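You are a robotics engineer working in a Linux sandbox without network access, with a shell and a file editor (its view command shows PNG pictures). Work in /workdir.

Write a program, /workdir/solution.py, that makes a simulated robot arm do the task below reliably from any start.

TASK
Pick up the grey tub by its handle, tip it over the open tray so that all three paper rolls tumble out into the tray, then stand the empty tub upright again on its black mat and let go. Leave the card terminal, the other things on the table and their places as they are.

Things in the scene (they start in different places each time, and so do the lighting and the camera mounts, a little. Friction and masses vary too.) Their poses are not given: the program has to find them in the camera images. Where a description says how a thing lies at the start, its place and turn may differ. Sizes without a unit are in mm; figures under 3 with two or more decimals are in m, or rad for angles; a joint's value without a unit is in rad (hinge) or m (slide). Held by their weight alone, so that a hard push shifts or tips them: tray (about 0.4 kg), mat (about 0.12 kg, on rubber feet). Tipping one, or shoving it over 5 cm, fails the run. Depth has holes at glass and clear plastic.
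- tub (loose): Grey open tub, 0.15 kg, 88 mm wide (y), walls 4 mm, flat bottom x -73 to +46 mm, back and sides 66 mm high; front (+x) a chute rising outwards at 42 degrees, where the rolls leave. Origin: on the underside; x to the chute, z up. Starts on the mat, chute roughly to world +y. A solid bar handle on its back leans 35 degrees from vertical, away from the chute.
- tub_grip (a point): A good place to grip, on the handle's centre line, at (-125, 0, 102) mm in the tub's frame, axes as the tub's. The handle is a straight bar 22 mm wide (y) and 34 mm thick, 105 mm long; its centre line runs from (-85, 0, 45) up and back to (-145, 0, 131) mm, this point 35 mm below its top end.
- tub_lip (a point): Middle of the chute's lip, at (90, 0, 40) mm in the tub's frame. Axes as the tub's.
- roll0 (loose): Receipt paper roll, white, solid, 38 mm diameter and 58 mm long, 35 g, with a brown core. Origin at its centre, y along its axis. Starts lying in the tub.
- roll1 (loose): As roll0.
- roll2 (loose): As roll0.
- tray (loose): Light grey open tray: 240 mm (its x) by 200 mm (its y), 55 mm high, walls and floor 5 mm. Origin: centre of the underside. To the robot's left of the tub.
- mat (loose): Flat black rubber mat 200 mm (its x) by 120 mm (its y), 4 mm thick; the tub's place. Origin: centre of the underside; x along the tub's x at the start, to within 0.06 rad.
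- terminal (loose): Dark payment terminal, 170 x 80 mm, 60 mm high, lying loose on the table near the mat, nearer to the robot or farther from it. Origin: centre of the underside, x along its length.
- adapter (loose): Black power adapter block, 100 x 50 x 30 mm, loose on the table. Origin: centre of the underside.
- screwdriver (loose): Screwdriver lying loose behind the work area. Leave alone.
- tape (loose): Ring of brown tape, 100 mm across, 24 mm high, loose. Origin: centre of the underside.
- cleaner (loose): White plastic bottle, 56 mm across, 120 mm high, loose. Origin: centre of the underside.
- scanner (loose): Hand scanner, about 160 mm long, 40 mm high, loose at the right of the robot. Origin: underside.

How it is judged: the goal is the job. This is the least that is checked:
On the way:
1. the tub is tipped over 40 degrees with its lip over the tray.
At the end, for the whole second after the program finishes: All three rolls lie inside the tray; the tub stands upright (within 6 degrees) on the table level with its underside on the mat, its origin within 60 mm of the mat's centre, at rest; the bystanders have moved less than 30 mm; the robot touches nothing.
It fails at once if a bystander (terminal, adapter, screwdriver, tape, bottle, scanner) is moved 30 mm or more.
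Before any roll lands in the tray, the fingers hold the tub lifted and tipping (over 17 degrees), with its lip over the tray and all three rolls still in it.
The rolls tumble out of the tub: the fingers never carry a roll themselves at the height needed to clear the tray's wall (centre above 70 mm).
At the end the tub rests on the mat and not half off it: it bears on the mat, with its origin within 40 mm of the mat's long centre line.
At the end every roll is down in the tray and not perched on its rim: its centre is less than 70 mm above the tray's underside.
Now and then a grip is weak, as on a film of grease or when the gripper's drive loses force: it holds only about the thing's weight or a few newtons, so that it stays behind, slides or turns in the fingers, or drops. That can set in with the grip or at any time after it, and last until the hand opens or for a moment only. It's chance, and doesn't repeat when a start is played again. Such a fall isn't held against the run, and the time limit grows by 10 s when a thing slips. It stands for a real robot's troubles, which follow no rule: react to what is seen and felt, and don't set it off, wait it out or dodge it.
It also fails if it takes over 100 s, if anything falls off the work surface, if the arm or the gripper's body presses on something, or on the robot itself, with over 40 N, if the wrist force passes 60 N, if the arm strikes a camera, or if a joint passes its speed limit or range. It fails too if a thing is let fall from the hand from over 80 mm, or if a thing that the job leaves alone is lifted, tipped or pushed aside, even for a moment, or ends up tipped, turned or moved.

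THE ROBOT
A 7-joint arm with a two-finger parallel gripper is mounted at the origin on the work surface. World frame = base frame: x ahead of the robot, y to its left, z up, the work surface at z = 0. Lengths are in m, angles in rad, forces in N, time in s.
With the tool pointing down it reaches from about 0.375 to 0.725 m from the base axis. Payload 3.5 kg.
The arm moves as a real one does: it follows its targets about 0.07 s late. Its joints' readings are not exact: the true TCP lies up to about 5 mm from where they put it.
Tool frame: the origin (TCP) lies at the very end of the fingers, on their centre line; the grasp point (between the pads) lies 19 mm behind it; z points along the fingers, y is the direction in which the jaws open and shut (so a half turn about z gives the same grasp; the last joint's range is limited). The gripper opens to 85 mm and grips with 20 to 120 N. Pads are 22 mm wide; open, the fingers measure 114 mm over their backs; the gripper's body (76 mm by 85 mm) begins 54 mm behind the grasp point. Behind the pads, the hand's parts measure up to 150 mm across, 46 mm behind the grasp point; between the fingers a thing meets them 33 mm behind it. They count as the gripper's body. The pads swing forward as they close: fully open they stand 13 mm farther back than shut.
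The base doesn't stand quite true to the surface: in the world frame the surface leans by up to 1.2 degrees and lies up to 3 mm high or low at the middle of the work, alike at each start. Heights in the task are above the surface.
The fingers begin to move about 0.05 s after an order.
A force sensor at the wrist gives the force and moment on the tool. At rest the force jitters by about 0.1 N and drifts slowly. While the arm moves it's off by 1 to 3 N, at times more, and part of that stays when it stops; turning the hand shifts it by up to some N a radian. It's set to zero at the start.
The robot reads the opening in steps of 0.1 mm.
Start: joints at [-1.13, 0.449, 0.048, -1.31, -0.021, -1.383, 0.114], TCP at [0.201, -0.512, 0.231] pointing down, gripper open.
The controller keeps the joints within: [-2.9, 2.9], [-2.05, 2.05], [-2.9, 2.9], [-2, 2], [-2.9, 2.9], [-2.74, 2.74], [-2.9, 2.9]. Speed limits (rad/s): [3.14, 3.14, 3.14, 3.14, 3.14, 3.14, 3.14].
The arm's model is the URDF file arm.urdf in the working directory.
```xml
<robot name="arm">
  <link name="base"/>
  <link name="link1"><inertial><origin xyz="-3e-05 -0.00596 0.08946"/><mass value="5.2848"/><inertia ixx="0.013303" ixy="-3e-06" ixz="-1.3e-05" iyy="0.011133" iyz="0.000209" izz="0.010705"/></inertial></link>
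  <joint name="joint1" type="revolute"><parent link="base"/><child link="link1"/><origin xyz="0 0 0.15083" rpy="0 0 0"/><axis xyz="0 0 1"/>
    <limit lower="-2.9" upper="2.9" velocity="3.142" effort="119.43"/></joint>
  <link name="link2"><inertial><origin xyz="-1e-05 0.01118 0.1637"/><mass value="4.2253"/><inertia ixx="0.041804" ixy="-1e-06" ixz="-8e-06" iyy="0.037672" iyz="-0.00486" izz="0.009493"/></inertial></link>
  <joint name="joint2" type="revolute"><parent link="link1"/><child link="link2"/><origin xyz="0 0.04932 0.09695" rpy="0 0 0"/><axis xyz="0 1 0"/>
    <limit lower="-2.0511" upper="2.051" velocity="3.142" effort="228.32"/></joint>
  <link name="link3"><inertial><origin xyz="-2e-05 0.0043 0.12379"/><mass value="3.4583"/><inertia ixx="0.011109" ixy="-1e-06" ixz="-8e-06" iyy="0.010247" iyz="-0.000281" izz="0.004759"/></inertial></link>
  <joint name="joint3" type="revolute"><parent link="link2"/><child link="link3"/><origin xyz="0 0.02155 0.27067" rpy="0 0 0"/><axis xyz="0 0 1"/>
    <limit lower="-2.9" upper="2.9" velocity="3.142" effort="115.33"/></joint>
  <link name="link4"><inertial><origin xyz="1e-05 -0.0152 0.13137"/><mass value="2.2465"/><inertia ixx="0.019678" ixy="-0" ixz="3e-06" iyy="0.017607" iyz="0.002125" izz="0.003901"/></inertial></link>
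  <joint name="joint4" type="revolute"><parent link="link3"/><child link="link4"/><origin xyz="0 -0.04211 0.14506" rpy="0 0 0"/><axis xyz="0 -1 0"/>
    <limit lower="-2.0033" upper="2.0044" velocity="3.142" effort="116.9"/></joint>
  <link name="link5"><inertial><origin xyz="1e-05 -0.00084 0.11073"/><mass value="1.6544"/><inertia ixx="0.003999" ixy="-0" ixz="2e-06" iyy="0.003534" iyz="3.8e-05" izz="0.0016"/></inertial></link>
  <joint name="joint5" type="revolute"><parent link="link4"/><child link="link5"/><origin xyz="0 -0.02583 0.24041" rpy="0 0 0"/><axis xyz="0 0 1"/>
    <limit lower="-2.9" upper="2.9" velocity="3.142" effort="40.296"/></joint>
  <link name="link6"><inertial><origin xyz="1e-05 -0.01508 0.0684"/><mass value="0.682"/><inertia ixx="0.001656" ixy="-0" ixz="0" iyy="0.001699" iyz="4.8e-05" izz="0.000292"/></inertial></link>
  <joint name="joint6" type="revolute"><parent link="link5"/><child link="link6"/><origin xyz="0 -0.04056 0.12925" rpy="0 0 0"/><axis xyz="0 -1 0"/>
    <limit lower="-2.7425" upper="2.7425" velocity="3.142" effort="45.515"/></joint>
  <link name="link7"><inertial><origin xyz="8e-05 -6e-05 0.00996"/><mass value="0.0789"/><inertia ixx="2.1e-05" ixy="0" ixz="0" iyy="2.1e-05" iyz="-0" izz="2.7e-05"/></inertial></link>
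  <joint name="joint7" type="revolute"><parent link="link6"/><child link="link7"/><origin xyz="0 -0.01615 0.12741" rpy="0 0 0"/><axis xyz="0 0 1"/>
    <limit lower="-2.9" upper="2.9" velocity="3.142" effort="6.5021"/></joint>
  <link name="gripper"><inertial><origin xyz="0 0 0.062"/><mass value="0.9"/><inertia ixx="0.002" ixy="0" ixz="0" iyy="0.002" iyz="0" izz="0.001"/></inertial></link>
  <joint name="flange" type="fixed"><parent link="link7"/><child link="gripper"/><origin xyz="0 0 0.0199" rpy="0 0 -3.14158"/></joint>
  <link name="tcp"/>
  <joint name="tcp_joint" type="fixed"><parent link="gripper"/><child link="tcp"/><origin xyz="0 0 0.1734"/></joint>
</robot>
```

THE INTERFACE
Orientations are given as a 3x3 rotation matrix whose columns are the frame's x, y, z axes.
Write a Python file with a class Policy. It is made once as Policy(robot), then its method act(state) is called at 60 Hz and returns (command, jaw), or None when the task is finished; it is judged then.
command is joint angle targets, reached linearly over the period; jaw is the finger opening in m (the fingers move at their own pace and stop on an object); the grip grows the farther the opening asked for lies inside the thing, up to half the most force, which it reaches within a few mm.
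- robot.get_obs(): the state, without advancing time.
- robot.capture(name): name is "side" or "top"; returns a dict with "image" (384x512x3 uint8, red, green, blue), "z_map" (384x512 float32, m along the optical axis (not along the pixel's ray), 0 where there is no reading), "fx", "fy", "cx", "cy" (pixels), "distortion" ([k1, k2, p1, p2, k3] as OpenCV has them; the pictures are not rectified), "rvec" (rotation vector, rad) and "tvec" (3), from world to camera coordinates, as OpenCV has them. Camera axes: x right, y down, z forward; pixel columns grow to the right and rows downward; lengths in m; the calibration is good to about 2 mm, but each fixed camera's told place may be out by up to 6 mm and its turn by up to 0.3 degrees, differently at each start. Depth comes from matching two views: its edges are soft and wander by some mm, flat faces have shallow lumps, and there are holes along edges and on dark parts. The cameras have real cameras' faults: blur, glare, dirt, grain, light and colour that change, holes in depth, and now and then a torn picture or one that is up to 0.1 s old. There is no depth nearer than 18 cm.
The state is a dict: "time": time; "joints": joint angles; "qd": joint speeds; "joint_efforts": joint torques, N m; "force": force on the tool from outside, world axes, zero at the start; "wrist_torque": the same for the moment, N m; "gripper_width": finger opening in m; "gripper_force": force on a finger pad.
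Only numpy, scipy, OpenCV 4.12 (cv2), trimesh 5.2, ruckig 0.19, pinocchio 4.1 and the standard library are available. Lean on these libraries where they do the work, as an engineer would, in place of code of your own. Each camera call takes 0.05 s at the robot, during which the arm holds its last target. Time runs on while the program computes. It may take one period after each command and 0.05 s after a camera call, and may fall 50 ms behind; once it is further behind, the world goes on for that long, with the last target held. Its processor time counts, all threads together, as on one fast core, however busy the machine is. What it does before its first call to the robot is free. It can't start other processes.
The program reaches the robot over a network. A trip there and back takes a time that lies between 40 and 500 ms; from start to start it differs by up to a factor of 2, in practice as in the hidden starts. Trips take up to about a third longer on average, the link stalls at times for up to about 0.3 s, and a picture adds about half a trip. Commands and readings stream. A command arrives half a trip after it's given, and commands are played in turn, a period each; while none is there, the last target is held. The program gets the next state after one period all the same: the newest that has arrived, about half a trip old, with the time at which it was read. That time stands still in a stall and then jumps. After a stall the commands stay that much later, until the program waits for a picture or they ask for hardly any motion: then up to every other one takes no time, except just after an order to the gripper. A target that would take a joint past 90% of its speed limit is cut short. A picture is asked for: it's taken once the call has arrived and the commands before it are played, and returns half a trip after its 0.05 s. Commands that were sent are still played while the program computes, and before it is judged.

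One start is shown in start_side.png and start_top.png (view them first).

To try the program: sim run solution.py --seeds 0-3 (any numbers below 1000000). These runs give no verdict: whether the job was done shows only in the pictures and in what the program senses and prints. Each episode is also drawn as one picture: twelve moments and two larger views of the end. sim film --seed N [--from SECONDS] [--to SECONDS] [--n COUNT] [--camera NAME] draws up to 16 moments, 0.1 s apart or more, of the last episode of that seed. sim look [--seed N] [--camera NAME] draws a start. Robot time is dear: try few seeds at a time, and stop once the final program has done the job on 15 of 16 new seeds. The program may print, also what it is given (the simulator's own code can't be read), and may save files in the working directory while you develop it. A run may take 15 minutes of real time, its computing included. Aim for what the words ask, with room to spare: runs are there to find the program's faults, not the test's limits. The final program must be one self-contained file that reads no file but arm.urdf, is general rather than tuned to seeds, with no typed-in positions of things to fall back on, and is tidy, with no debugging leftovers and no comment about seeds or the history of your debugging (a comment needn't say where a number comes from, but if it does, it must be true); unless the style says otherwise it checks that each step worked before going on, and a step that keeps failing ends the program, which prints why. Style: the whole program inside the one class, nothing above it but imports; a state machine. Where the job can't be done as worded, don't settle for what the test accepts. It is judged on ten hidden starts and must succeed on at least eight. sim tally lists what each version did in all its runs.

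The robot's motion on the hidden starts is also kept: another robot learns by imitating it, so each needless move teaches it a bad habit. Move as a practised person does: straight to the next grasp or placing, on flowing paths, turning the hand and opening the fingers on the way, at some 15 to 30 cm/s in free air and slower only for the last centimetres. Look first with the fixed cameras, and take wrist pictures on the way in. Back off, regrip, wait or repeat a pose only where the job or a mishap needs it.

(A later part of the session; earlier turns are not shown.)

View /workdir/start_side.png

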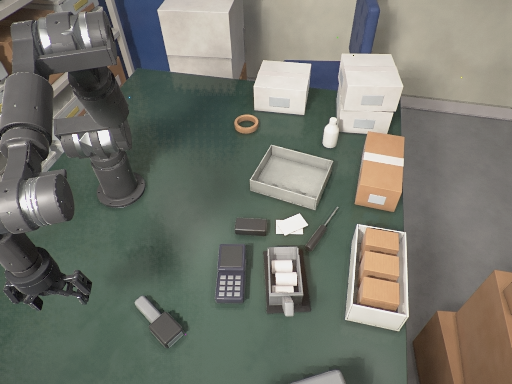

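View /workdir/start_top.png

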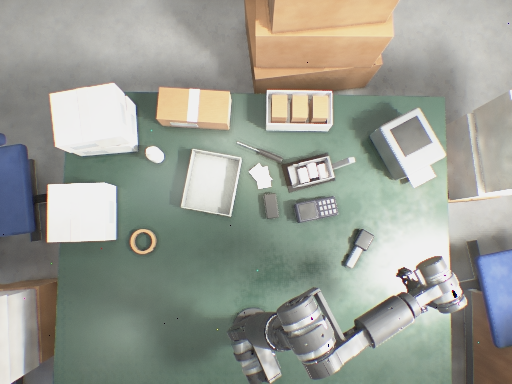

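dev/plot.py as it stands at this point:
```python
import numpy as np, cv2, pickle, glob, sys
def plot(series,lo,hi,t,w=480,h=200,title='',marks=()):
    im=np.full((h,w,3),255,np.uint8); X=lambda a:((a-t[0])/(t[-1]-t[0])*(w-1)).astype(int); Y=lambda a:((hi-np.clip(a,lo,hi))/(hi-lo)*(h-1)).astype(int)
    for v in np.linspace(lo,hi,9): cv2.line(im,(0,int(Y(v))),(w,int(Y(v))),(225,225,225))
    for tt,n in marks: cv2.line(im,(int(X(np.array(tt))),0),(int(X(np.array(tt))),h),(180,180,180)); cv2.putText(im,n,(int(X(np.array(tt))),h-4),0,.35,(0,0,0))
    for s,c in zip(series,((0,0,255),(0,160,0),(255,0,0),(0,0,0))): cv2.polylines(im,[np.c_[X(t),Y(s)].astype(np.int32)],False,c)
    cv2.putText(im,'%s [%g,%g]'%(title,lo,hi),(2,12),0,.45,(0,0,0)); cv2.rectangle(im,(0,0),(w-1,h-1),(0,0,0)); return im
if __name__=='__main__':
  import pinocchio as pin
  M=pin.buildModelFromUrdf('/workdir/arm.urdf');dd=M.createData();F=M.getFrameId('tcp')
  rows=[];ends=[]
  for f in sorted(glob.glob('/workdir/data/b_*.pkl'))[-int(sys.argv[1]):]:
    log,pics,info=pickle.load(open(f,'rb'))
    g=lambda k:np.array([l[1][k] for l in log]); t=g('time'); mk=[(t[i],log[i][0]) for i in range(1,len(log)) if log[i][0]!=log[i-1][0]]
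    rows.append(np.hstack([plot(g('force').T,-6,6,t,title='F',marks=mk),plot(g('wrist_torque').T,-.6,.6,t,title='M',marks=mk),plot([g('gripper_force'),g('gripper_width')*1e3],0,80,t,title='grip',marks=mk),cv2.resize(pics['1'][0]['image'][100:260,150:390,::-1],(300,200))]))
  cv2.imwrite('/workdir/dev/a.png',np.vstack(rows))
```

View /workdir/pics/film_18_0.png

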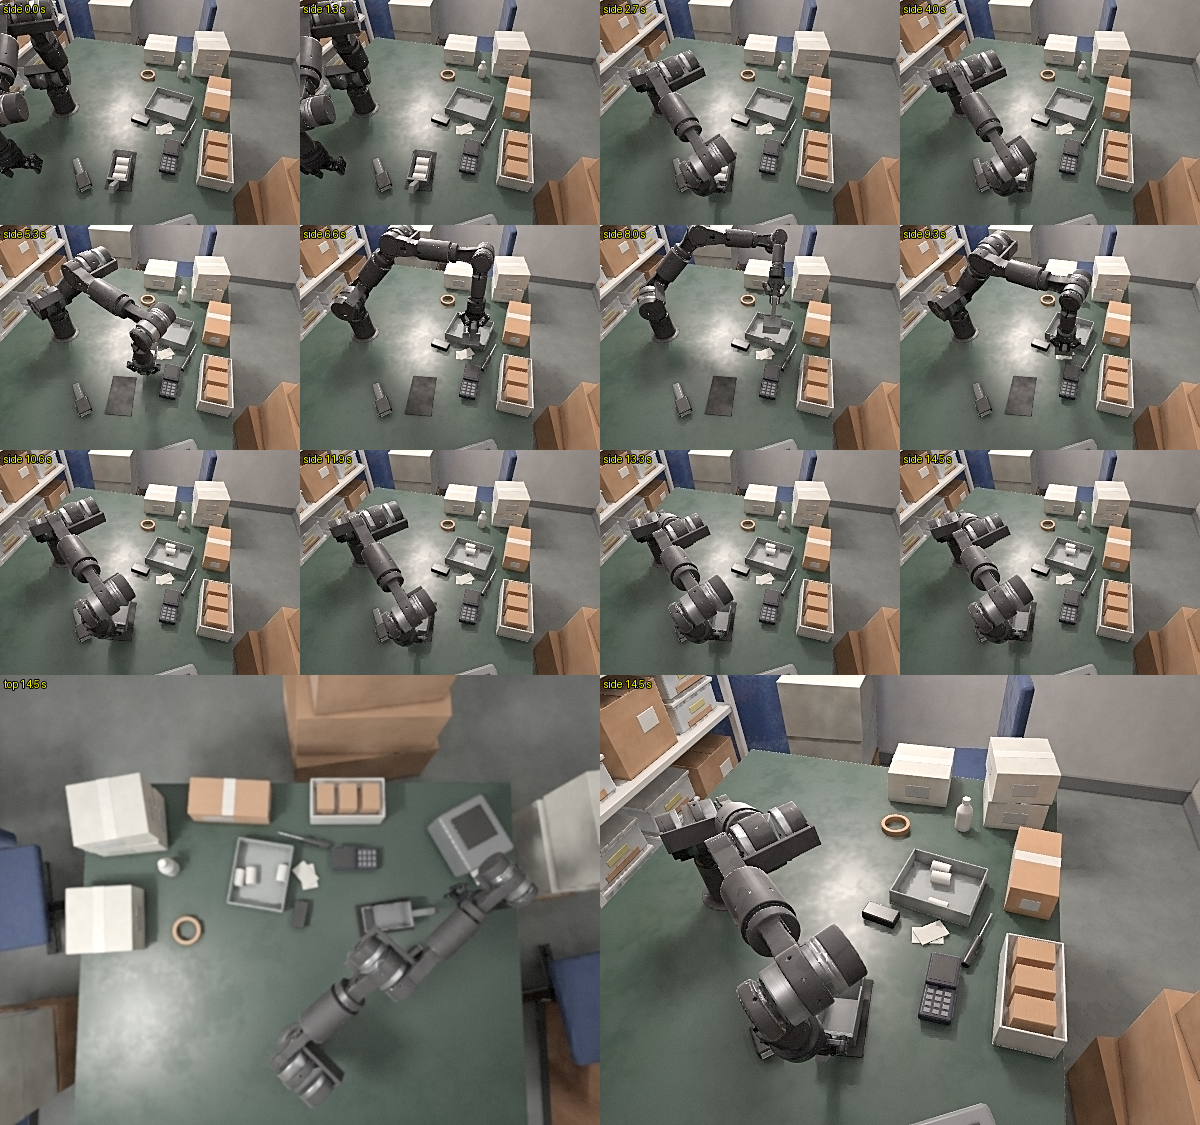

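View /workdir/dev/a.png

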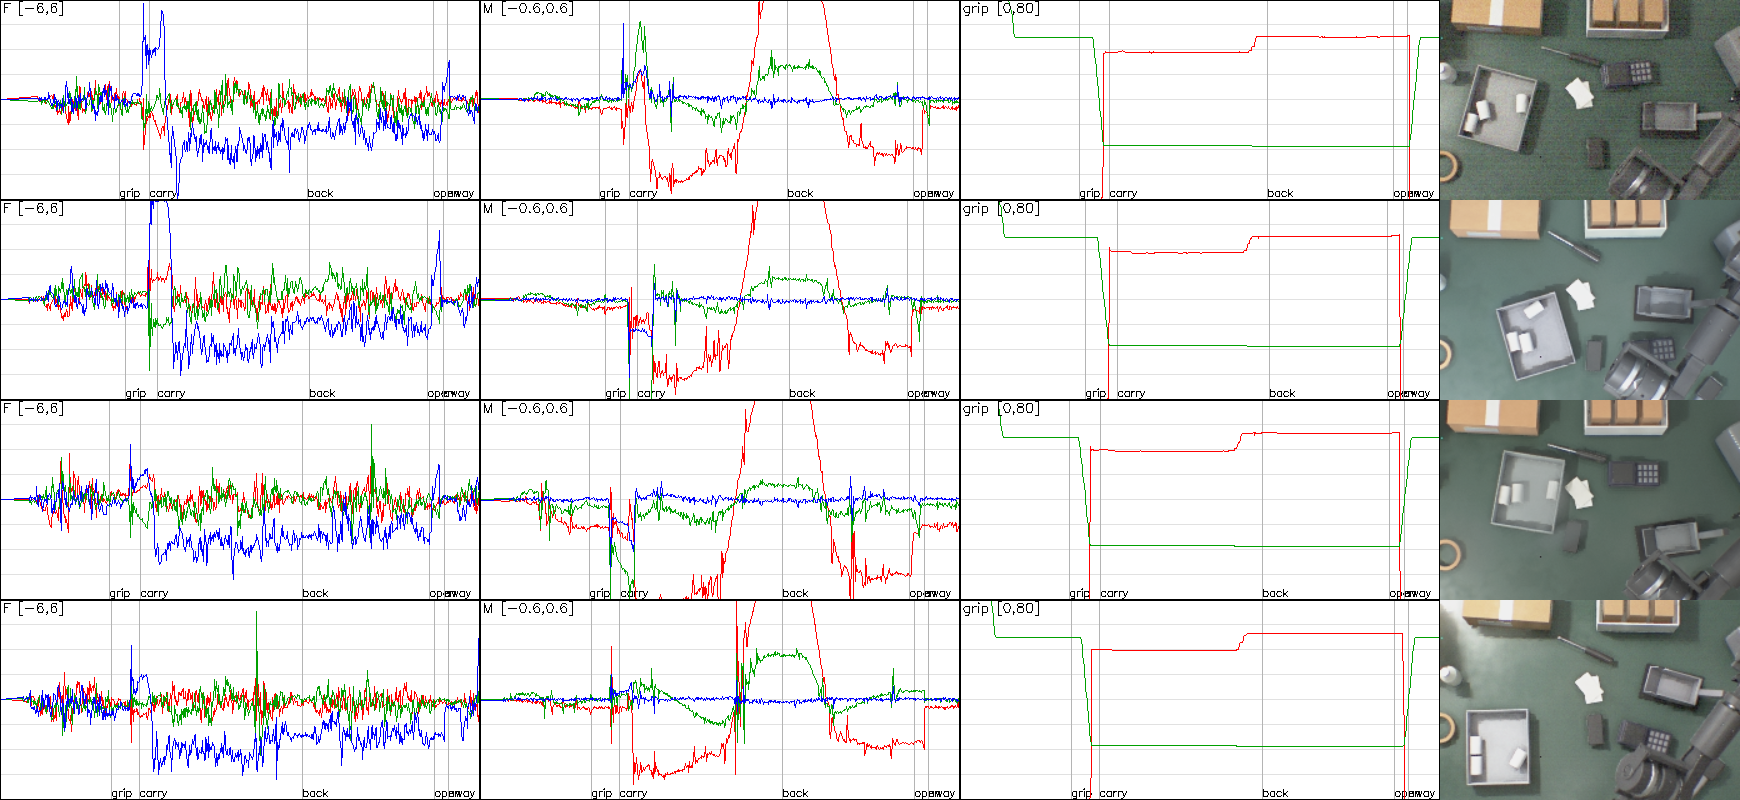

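```bash
cd /workdir/dev; cat > tq.py <<'E'
from plot import *
import pinocchio as pin
np.set_printoptions(precision=3,suppress=True,linewidth=170)
M=pin.buildModelFromUrdf('/workdir/arm.urdf');dd=M.createData();F=M.getFrameId('tcp')
rows=[]
for f in sorted(glob.glob('/workdir/data/b_*.pkl'))[-4:]:
    log,pics,info=pickle.load(open(f,'rb'))
    g=lambda k:np.array([l[1][k] for l in log]); t=g('time'); tag=np.array([l[0] for l in log]); mk=[(t[i],log[i][0]) for i in range(1,len(log)) if log[i][0]!=log[i-1][0]]
    R=[];P=[]
    for q in g('joints'): pin.framesForwardKinematics(M,dd,q);R.append(dd.oMf[F].rotation.copy());P.append(dd.oMf[F].translation.copy())
    R=np.array(R);P=np.array(P);tq=g('wrist_torque');Fo=g('force')
    u=np.cross(R[:,:,2],[0,0,-9.81]); u0=u[0]
    m=tag=='reach'
    k=(tq[m]*(u-u0)[m]).sum()/((u-u0)[m]**2).sum()
    # loaded: fit first moment in tool frame
    out=[]
    for nm,m in(('full',(tag=='carry')&(t>t[tag=='carry'][0]+.9)&(t<t[tag=='carry'][-1]-2.)),('empty',(tag=='back')&(t<t[tag=='back'][-1]-.6))):
        A=np.stack([np.cross(R[m][:,:,i],[0,0,-9.81]) for i in (0,2)],-1).reshape(-1,2); w=np.linalg.lstsq(A,tq[m].ravel(),rcond=None)[0]; out.append((nm,w,(tq[m].ravel()-A@w).std(),Fo[m].mean(0)))
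    print(info['phi'],k,out)
    pred=np.stack([np.cross(R[:,:,i],[0,0,-9.81]) for i in (0,2)],-1)@w
    my=np.einsum('ni,ni->n',tq,R[:,:,1]); 
    rows.append(np.hstack([plot(np.einsum('ni,nij->jn',tq-k*(u-u0),R),-.6,.6,t,title='M tool',marks=mk,w=700),plot(np.einsum('ni,nij->jn',tq-pred,R),-.3,.3,t,title='res',marks=mk,w=600),plot([g('gripper_width')*1e3,np.degrees(np.arccos(-R[:,2,2]))/15+20],20,24,t,title='w',marks=mk)]))
cv2.imwrite('a.png',np.vstack(rows))
E
python3 tq.py
```

View /workdir/dev/a.png

```text
5 0.06227232679811815 [('full', array([-0.038,  0.088]), np.float64(0.038714540866480046), array([-0.155, -0.463, -2.863])), ('empty', array([-0.019,  0.119]), np.float64(0.02357589713072558), array([-0.034, -0.23 , -1.744]))]
5 0.06333369218964856 [('full', array([-0.031,  0.149]), np.float64(0.0457646259341261), array([-0.135, -0.05 , -2.816])), ('empty', array([-0.019,  0.118]), np.float64(0.021121718840302298), array([ 0.03 ,  0.333, -1.479]))]
15 0.06654618964093974 [('full', array([-0.043,  0.083]), np.float64(0.04102168948162709), array([-0.114, -0.353, -2.627])), ('empty', array([-0.015,  0.122]), np.float64(0.046763227533628826), array([-0.037,  0.021, -1.895]))]
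5 0.06195992106477046 [('full', array([-0.029,  0.147]), np.float64(0.030306000677118226), array([-0.094, -0.317, -3.068])), ('empty', array([-0.018,  0.116]), np.float64(0.02373993141011655), array([-0.194, -0.144, -2.121]))]
```

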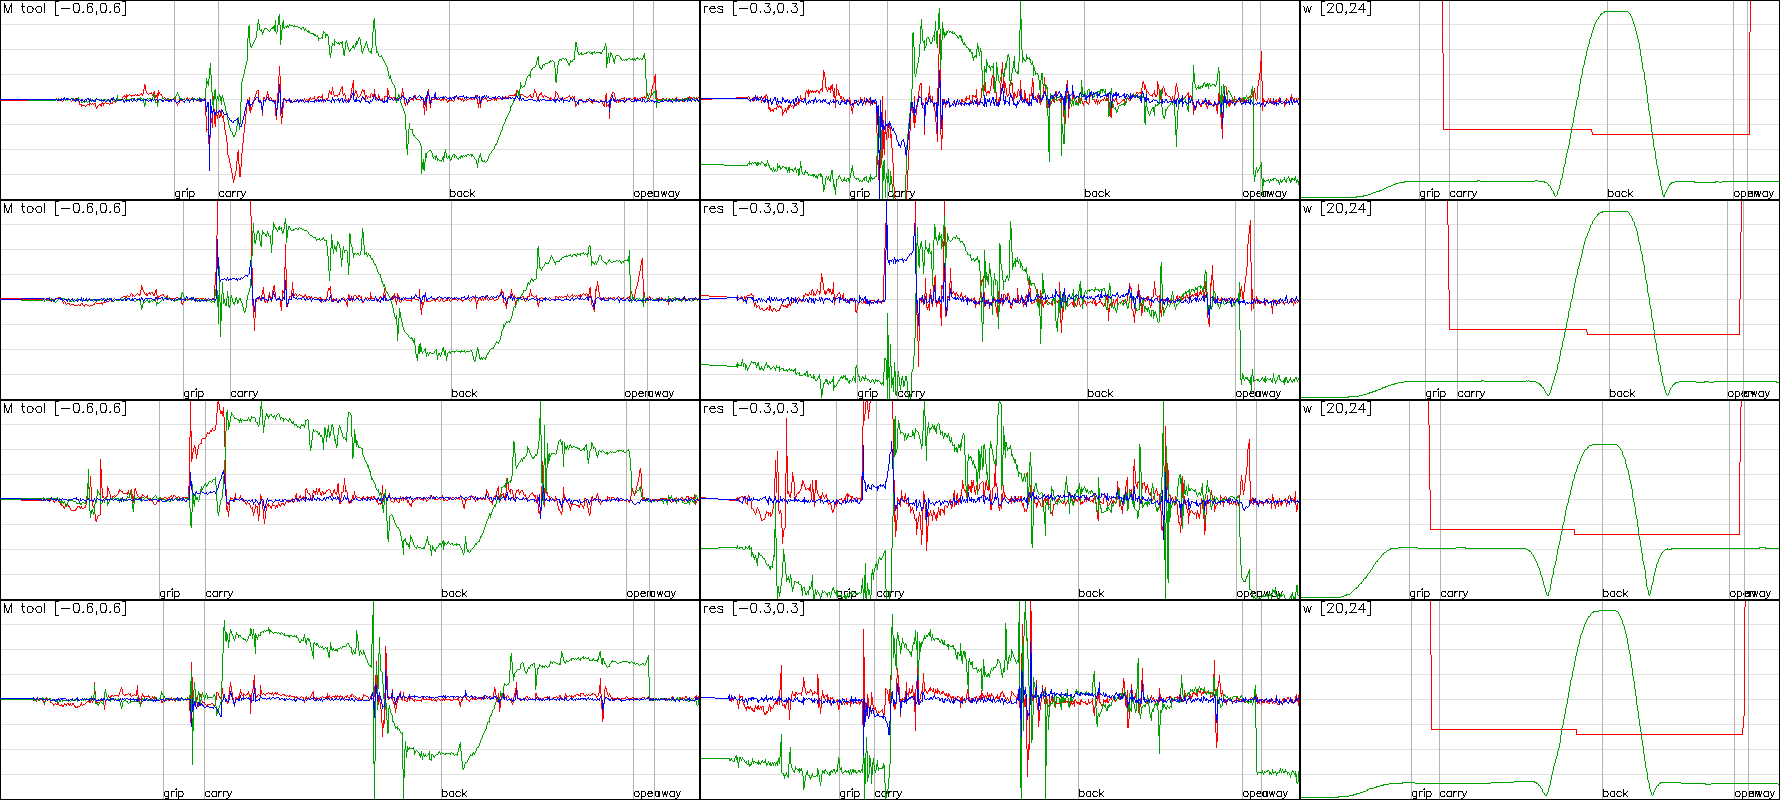

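```bash
cd /workdir/dev; cat > sp.py <<'E'
from plot import *
np.set_printoptions(precision=2,suppress=True,linewidth=170)
for f in sorted(glob.glob('/workdir/data/b_*.pkl'))[-int(sys.argv[1]):]:
    log,pics,info=pickle.load(open(f,'rb'))
    g=lambda k:np.array([l[1][k] for l in log]); t=g('time'); qd=g('qd'); c=np.array([l[2][0] for l in log[:-1]])
    i=abs(qd).max(1).argmax(); print(info['tray'],abs(np.diff(c,axis=0)).max(0)*60,abs(qd).max(0),t[i], 'gaps',np.sort(np.diff(t))[-6:])
    if abs(qd).max()>2: print(np.c_[t,qd][i-12:i+8])
E
python3 sp.py 4; cd ..; sim run dev/base.py --seeds 12-19 | grep -v drawn; cd dev; python3 plot.py 8
```

View /workdir/dev/a.png

```text
[ 0.56  0.25 -0.23] [1.15 0.58 0.29 0.96 1.11 0.64 0.98] [1.15 0.58 0.29 0.96 1.1  0.62 0.98] 10.1083 gaps [0.08 0.08 0.08 0.09 0.12 1.08]
[0.48 0.13 0.28] [1.35 0.58 0.21 1.04 1.3  0.73 1.51] [1.35 0.58 0.2  1.03 1.28 0.72 1.55] 9.2167 gaps [0.07 0.07 0.07 0.08 0.08 0.74]
[ 0.62  0.14 -0.17] [1.2  0.7  0.42 1.14 1.07 0.8  0.91] [1.2  0.7  0.42 1.14 1.06 0.79 0.94] 8.9167 gaps [0.06 0.06 0.06 0.07 0.08 0.72]
[0.41 0.27 0.04] [1.22 1.04 5.05 2.52 4.66 1.55 1.45] [1.22 0.67 1.08 1.94 1.24 1.24 1.51] 14.0333 gaps [0.06 0.07 0.07 0.07 0.11 0.67]
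seed 12: ran (15.17 s, 0.16 s of it while the program computed)
  peaks (forces smoothed over 0.04 s; joint_speed as a share of its limit): {'wrist_N': 8.11, 'joint_speed': 0.46}
  printed:
    0.13271865248680115 0.5344818234443665 [ 0.4523722  -0.28841789  1.83582487] [0.47546847 0.25490415 0.07346414] 15 0.7583
seed 13: ran (14.17 s, 0.12 s of it while the program computed)
  peaks (forces smoothed over 0.04 s; joint_speed as a share of its limit): {'wrist_N': 5.91, 'joint_speed': 0.46}
  printed:
    0.09483104199171066 0.6033046841621399 [ 0.53984871 -0.21345538  1.799891  ] [0.52190382 0.14556546 0.14904893] 15 0.775
seed 14: ran (14.79 s, 0.25 s of it while the program computed)
  peaks (forces smoothed over 0.04 s; joint_speed as a share of its limit): {'wrist_N': 9.48, 'joint_speed': 0.43}
  printed:
    0.14062198996543884 0.53462153673172 [ 0.54728713 -0.22729796  1.6638958 ] [0.52561023 0.18921975 0.22183776] 15 0.9583
seed 15: ran (16.37 s, 0.28 s of it while the program computed)
  peaks (forces smoothed over 0.04 s; joint_speed as a share of its limit): {'wrist_N': 4.5, 'joint_speed': 0.39}
  printed:
    0.14298687875270844 0.553790807723999 [ 0.48589054 -0.27043254  1.43480095] [ 0.53068001  0.32786706 -0.2640484 ] 25 1.1083
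seed 16: ran (16.48 s, 0.17 s of it while the program computed)
  peaks (forces smoothed over 0.04 s; joint_speed as a share of its limit): {'wrist_N': 5.27, 'joint_speed': 0.9}
  printed:
    0.10643412917852402 0.6796181797981262 [ 0.56765489 -0.26879522  1.8016059 ] [ 0.4898426   0.31369773 -0.08226407] 5 0.9167
seed 17: ran (15.07 s, 0.17 s of it while the program computed)
  peaks (forces smoothed over 0.04 s; joint_speed as a share of its limit): {'wrist_N': 5.66, 'joint_speed': 0.39}
  printed:
    0.17055562138557434 0.5895764231681824 [ 0.54504935 -0.28287926  1.60223317] [ 0.53710471  0.22299211 -0.07053568] 5 0.6833
seed 18: ran (15.57 s, 0.31 s of it while the program computed)
  peaks (forces smoothed over 0.04 s; joint_speed as a share of its limit): {'wrist_N': 9.3, 'joint_speed': 0.4}
  printed:
    0.3515365421772003 0.5394891500473022 [ 0.35823084 -0.31778086  1.63958788] [ 0.5793038   0.19416985 -0.2499976 ] 25 1.1083
seed 19: ran (15.12 s, 0.11 s of it while the program computed)
  peaks (forces smoothed over 0.04 s; joint_speed as a share of its limit): {'wrist_N': 4.19, 'joint_speed': 0.87}
  printed:
    0.10229889303445816 0.553167462348938 [ 0.46030569 -0.29633471  1.57174862] [ 0.60164348  0.16183719 -0.27714616] 25 0.9583
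8 run
```

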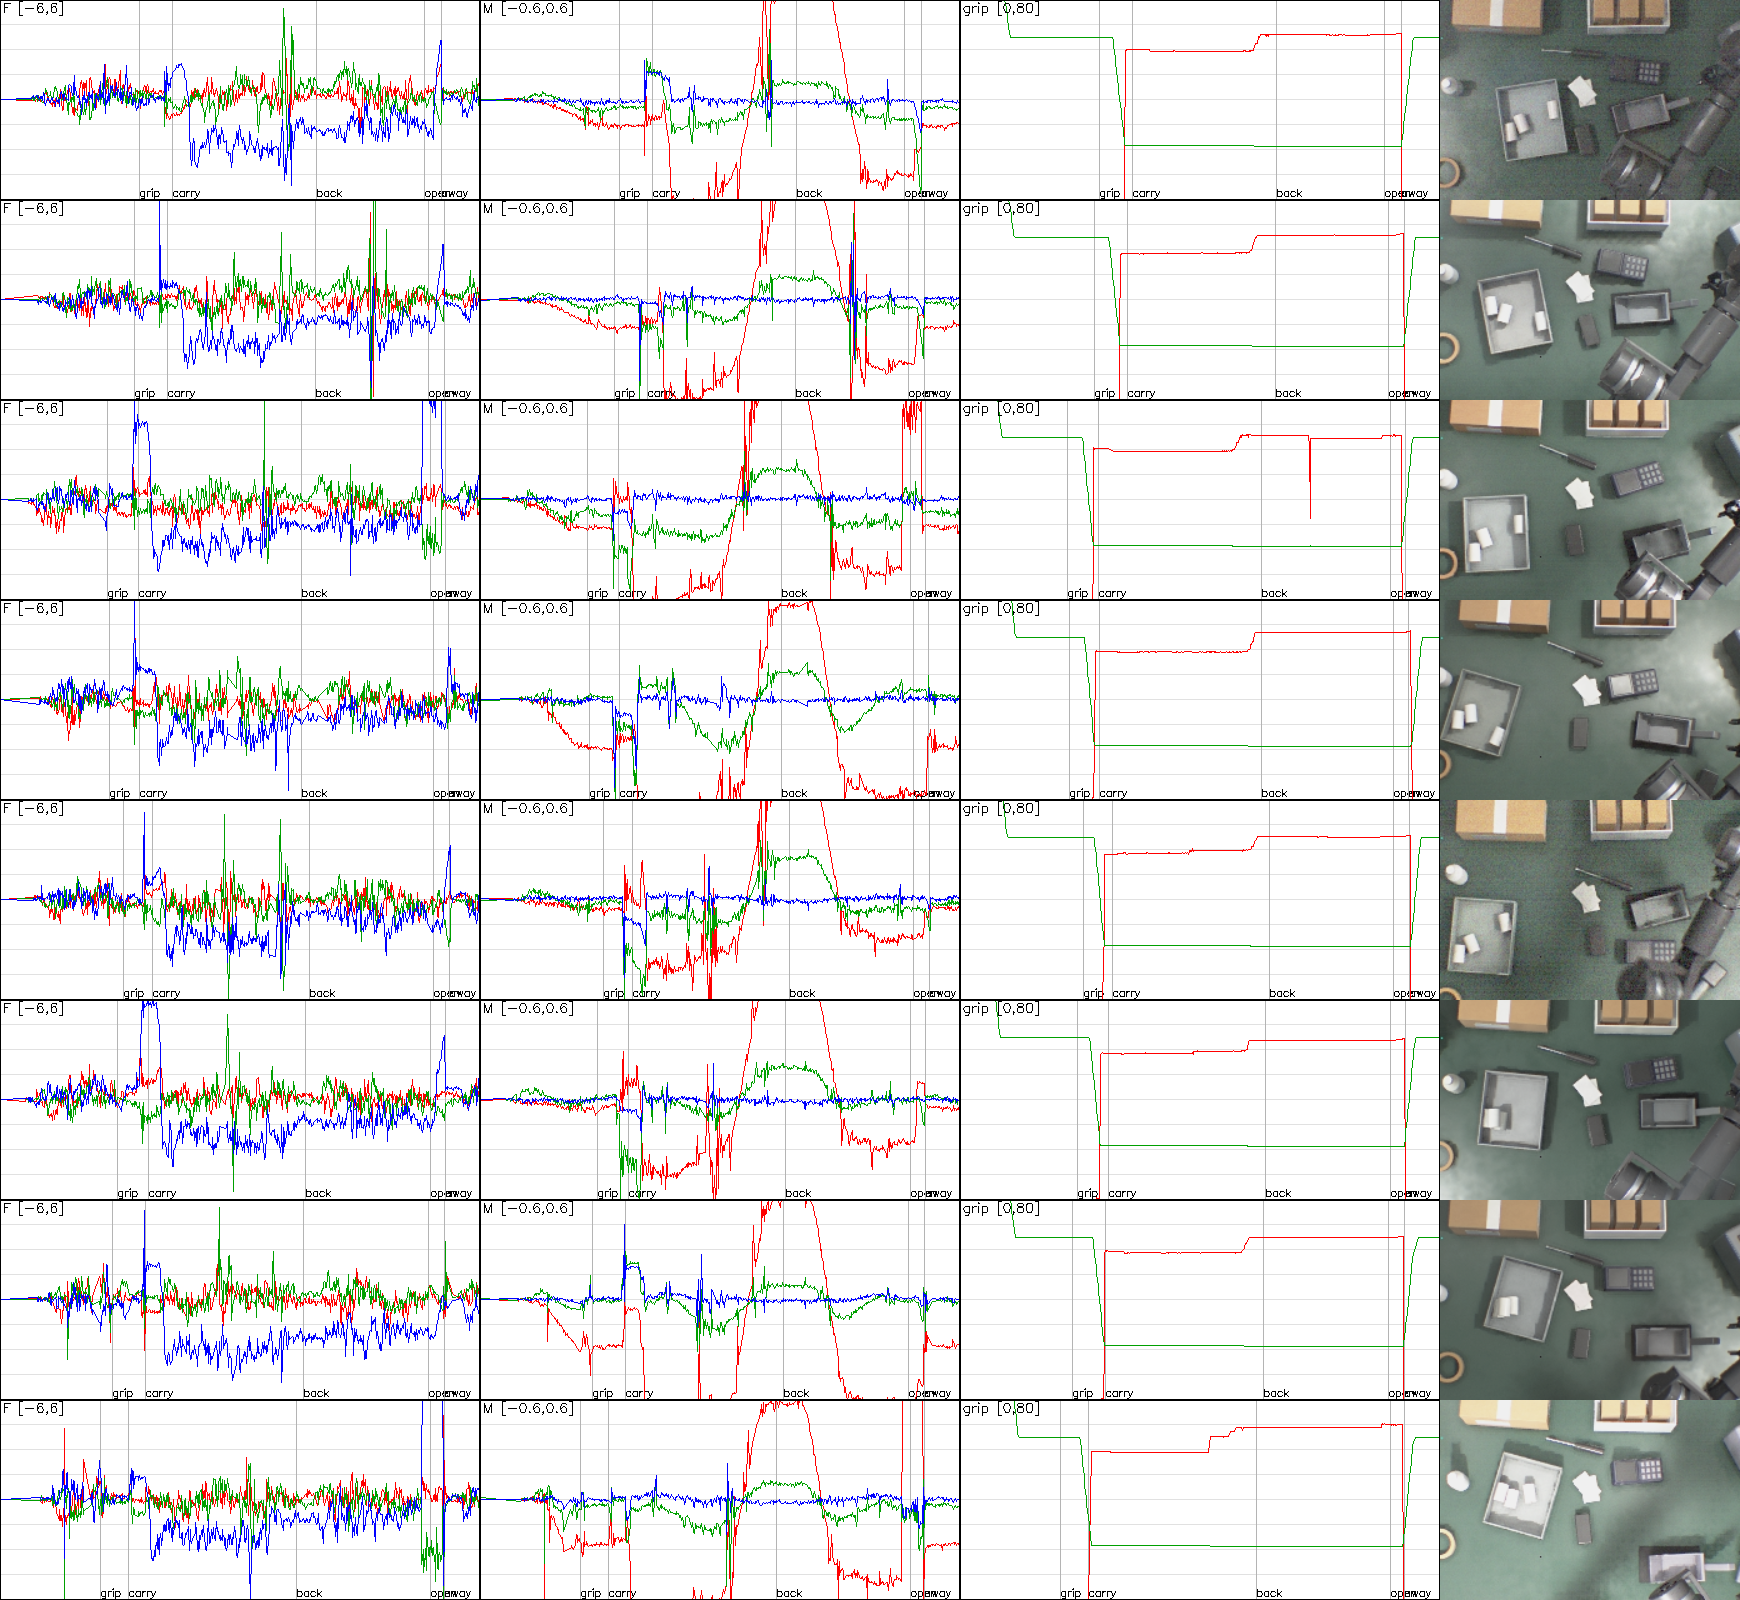

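```bash
cd /workdir/dev; python3 sp.py 8; cat > z.py <<'E'
from plot import *
fs=sorted(glob.glob('/workdir/data/b_*.pkl'))[-8:]
o=[]
for i in (2,5,6,7):
    log,pics,info=pickle.load(open(fs[i],'rb'))
    o.append(np.vstack([cv2.resize(pics['1'][0]['image'][130:240,160:290,::-1],(416,352),interpolation=cv2.INTER_CUBIC),cv2.resize(pics['1'][1]['image'][120:230,230:360,::-1],(416,352),interpolation=cv2.INTER_CUBIC)]))
    if i in(2,7):
        for l in log:
            s=l[1]
            if l[0] in('carry','back') and s['gripper_force']<55: print(i,s['time'],s['gripper_force'],s['gripper_width'],s['wrist_torque'])
cv2.imwrite('a.png',np.hstack(o))
E
python3 z.py
```

View /workdir/dev/a.png

```text
[0.52 0.15 0.15] [1.42 0.72 0.31 1.24 1.25 0.86 1.42] [1.41 0.72 0.34 1.21 1.23 0.85 1.43] 9.1417 gaps [0.06 0.06 0.07 0.07 0.09 0.79]
[0.53 0.19 0.22] [1.34 0.55 0.25 0.92 1.23 0.73 1.29] [1.34 0.55 0.44 0.92 1.22 0.71 1.32] 9.4 gaps [0.08 0.08 0.08 0.1  0.12 0.97]
[0.48 0.25 0.07] [1.29 0.62 0.21 1.   1.27 0.72 1.37] [1.29 0.62 0.2  0.99 1.26 0.71 1.39] 9.325 gaps [0.07 0.08 0.08 0.08 0.18 0.78]
[ 0.53  0.33 -0.26] [1.22 0.61 0.3  0.88 1.16 0.64 1.01] [1.22 0.61 0.3  0.88 1.15 0.6  1.04] 10.0917 gaps [0.12 0.15 0.17 0.23 0.25 1.12]
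[ 0.49  0.31 -0.08] [1.17 1.94 7.02 3.46 6.33 2.12 1.13] [1.17 0.63 0.25 1.21 1.12 0.9  1.12] 14.0833 gaps [0.08 0.09 0.1  0.16 0.16 0.96]
[ 0.54  0.22 -0.07] [1.21 0.51 0.24 0.83 1.15 0.65 1.13] [1.21 0.52 0.24 0.82 1.14 0.64 1.18] 9.4917 gaps [0.06 0.08 0.08 0.11 0.16 0.7 ]
[ 0.6   0.16 -0.28] [1.24 1.12 4.39 2.77 4.14 1.61 0.91] [1.24 0.79 0.41 1.32 1.06 0.91 0.99] 12.6083 gaps [0.1  0.1  0.14 0.15 0.18 0.97]
[ 0.58  0.19 -0.25] [1.24 0.85 0.37 1.15 1.12 0.92 0.97] [1.25 0.85 0.36 1.14 1.11 0.9  0.98] 9.3333 gaps [0.07 0.07 0.08 0.09 0.19 1.12]
2 9.5833 32.27234601974487 0.0217 [ 0.03974511 -0.15730137 -0.03991476]
7 3.5167 0.0 0.033 [-0.27725425 -0.03220496 -0.00401423]
```

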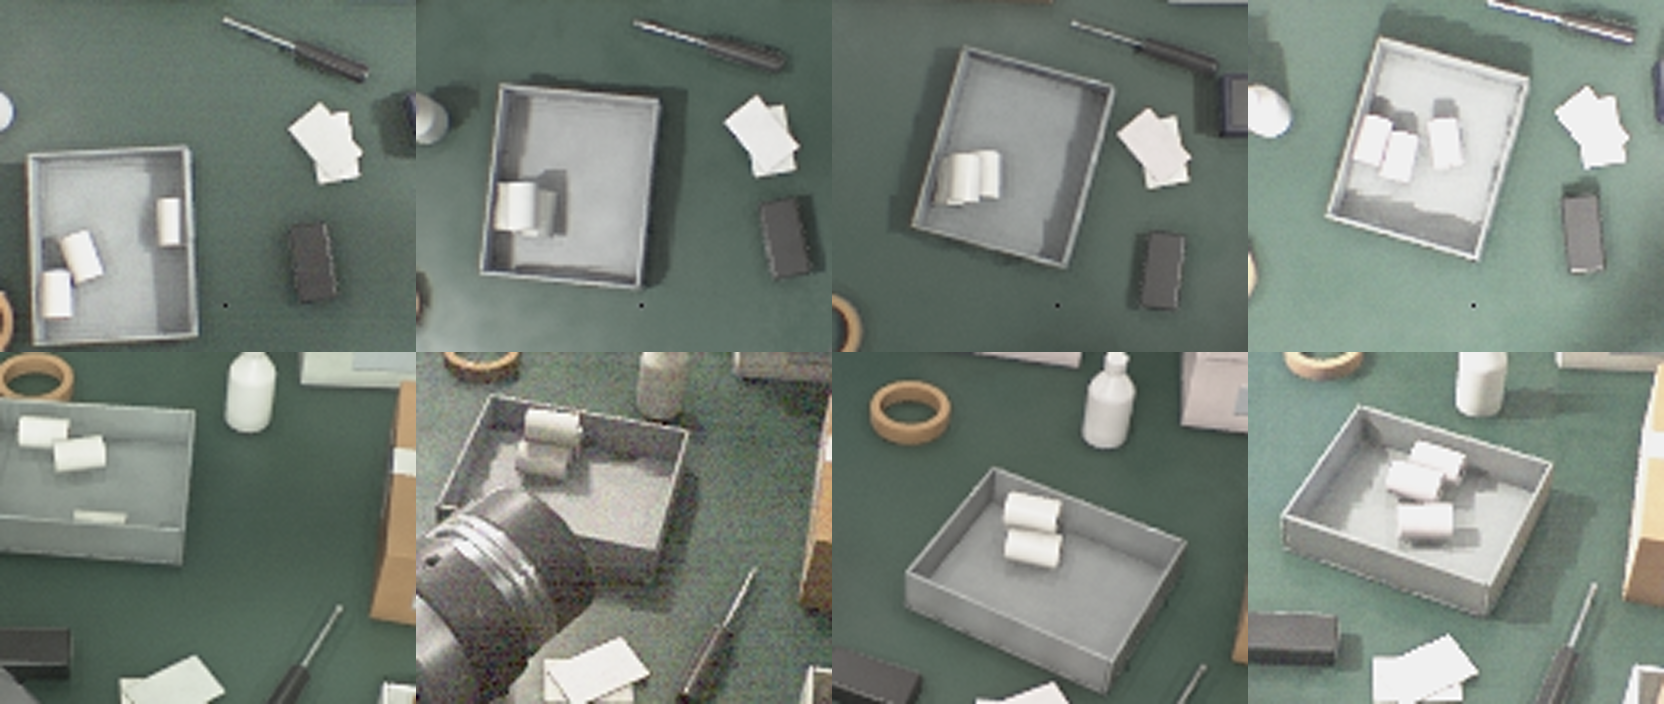

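```bash
cd /workdir/dev; cat > tq2.py <<'E'
from plot import *
import pinocchio as pin
from scipy.ndimage import median_filter
np.set_printoptions(precision=4,suppress=True,linewidth=170)
M=pin.buildModelFromUrdf('/workdir/arm.urdf');dd=M.createData();F=M.getFrameId('tcp')
rows=[]
for f in sorted(glob.glob('/workdir/data/b_*.pkl'))[:12]:
    log,pics,info=pickle.load(open(f,'rb'))
    log=[l for i,l in enumerate(log) if i==0 or l[1]['time']>log[i-1][1]['time']]
    g=lambda k:np.array([l[1][k] for l in log]); t=g('time'); tag=np.array([l[0] for l in log]); mk=[(t[i],log[i][0]) for i in range(1,len(log)) if log[i][0]!=log[i-1][0]]
    q,qd,tq,Fo=g('joints'),g('qd'),g('wrist_torque'),g('force'); qdd=np.r_[np.zeros((1,7)),np.diff(qd,axis=0)/np.diff(t)[:,None]]
    hold=pin.SE3(info['hold']); H=[];E=[];Fu=[];pit=[];zz=[];my=[];Z=[]
    for i in range(len(t)):
        pin.forwardKinematics(M,dd,q[i],qd[i],qdd[i]);pin.updateFramePlacements(M,dd);X=dd.oMf[F]
        v=pin.getFrameVelocity(M,dd,F);a=pin.getFrameClassicalAcceleration(M,dd,F);gl=X.rotation.T@[0,0,-9.81]
        def mom(r): return np.cross(r-[0,0,-.1734],gl-a.linear-np.cross(a.angular,r)-np.cross(v.angular,np.cross(v.angular,r)))[1]
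        H.append(mom(np.array([0,0,-.1]))/.0734);E.append(mom(hold.actInv(np.array([-.01,0,.025]))));Fu.append(mom(hold.actInv(np.array([-.012,0,.023]))))
        Tb=X*hold.inverse();pit.append(np.degrees(np.arcsin(-Tb.rotation[2,0])));zz.append(Tb.translation[2]);my.append(tq[i]@X.rotation[:,1])
    H,E,Fu,pit,zz,my=map(np.array,(H,E,Fu,pit,zz,my))
    m1=(tag=='reach');m2=(tag=='back')&(zz>.04);m3=(tag=='carry')&(zz>.03)&(pit<4)
    m=m1|m2|m3
    A=np.c_[H,E*(m2|m3),Fu*m3,np.ones(len(t))]; k=m.copy()
    for _ in range(4):
        w=np.linalg.lstsq(A[k],my[k],rcond=None)[0];k=m&(abs(my-A@w)<.04)
    print(info['phi'],w,(my-A@w)[k].std(),k.sum()/m.sum())
    r=my-.07*H-.15*E
    rows.append(plot([r,median_filter(r,13),.105*Fu,pit/300],-.2,.3,t,title='res',marks=mk,w=600,h=250))
cv2.imwrite('a.png',np.vstack([np.hstack(rows[i:i+3]) for i in range(0,12,3)]))
E
python3 tq2.py
```

View /workdir/dev/a.png

```text
5 [ 0.0733  0.1683  0.1114 -0.0082] 0.010518592516873706 0.9727891156462585
5 [ 0.0733  0.158   0.11   -0.0084] 0.011182138233693684 0.9691516709511568
15 [ 0.0727  0.1648  0.1142 -0.0148] 0.013768666640315253 0.9300518134715026
5 [ 0.0743  0.1527  0.1133 -0.0072] 0.010539037127217595 0.9775051124744376
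15 [ 0.073   0.1782  0.1101 -0.0163] 0.013131279658853516 0.967391304347826
15 [ 0.0716  0.1259  0.1118 -0.0076] 0.011416504246074249 0.9473684210526315
15 [ 0.0737  0.1493  0.1175 -0.0021] 0.013182328199249749 0.9498806682577565
25 [ 0.0714  0.1444  0.1085 -0.0049] 0.012572615926497388 0.9250585480093677
5 [ 0.0704  0.117   0.1233 -0.0025] 0.01389606804446854 0.9416666666666667
5 [ 0.0752  0.14    0.1088 -0.0048] 0.012447907949782915 0.9238095238095239
25 [ 0.0704  0.1735  0.1117 -0.0084] 0.011594952910236956 0.946524064171123
25 [ 0.0755  0.1004  0.1205 -0.0255] 0.013746949105058677 0.9447236180904522
```

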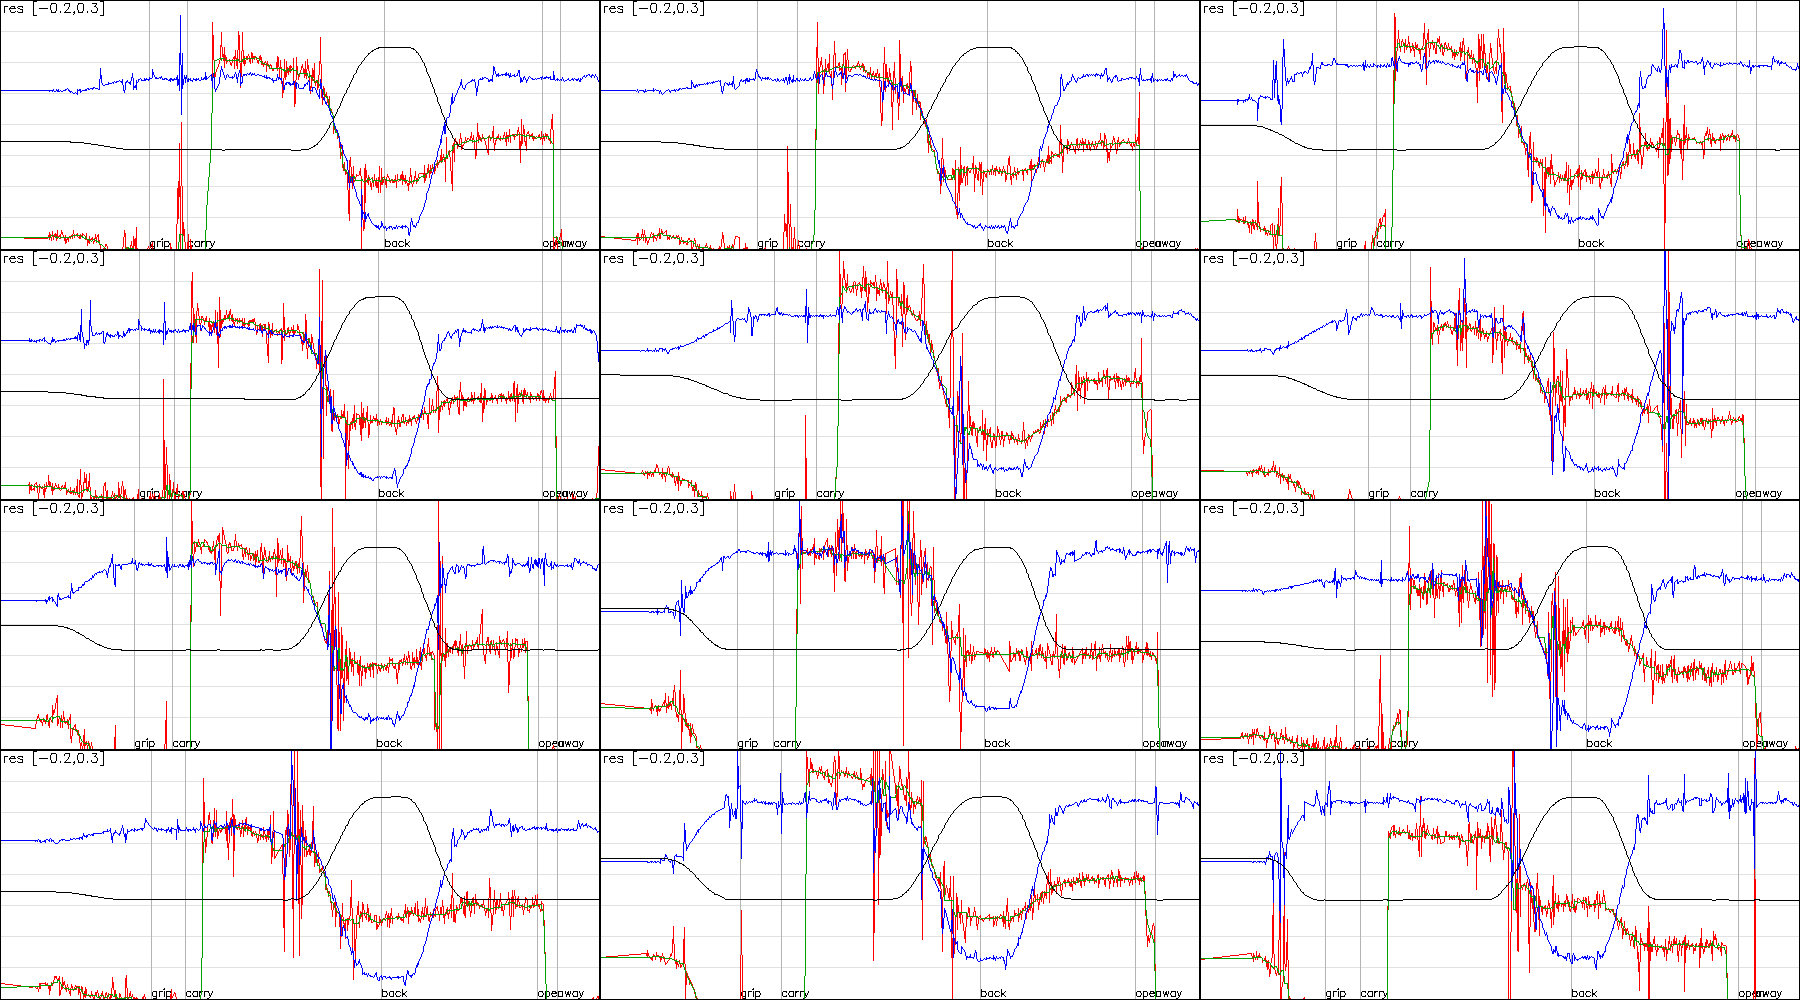

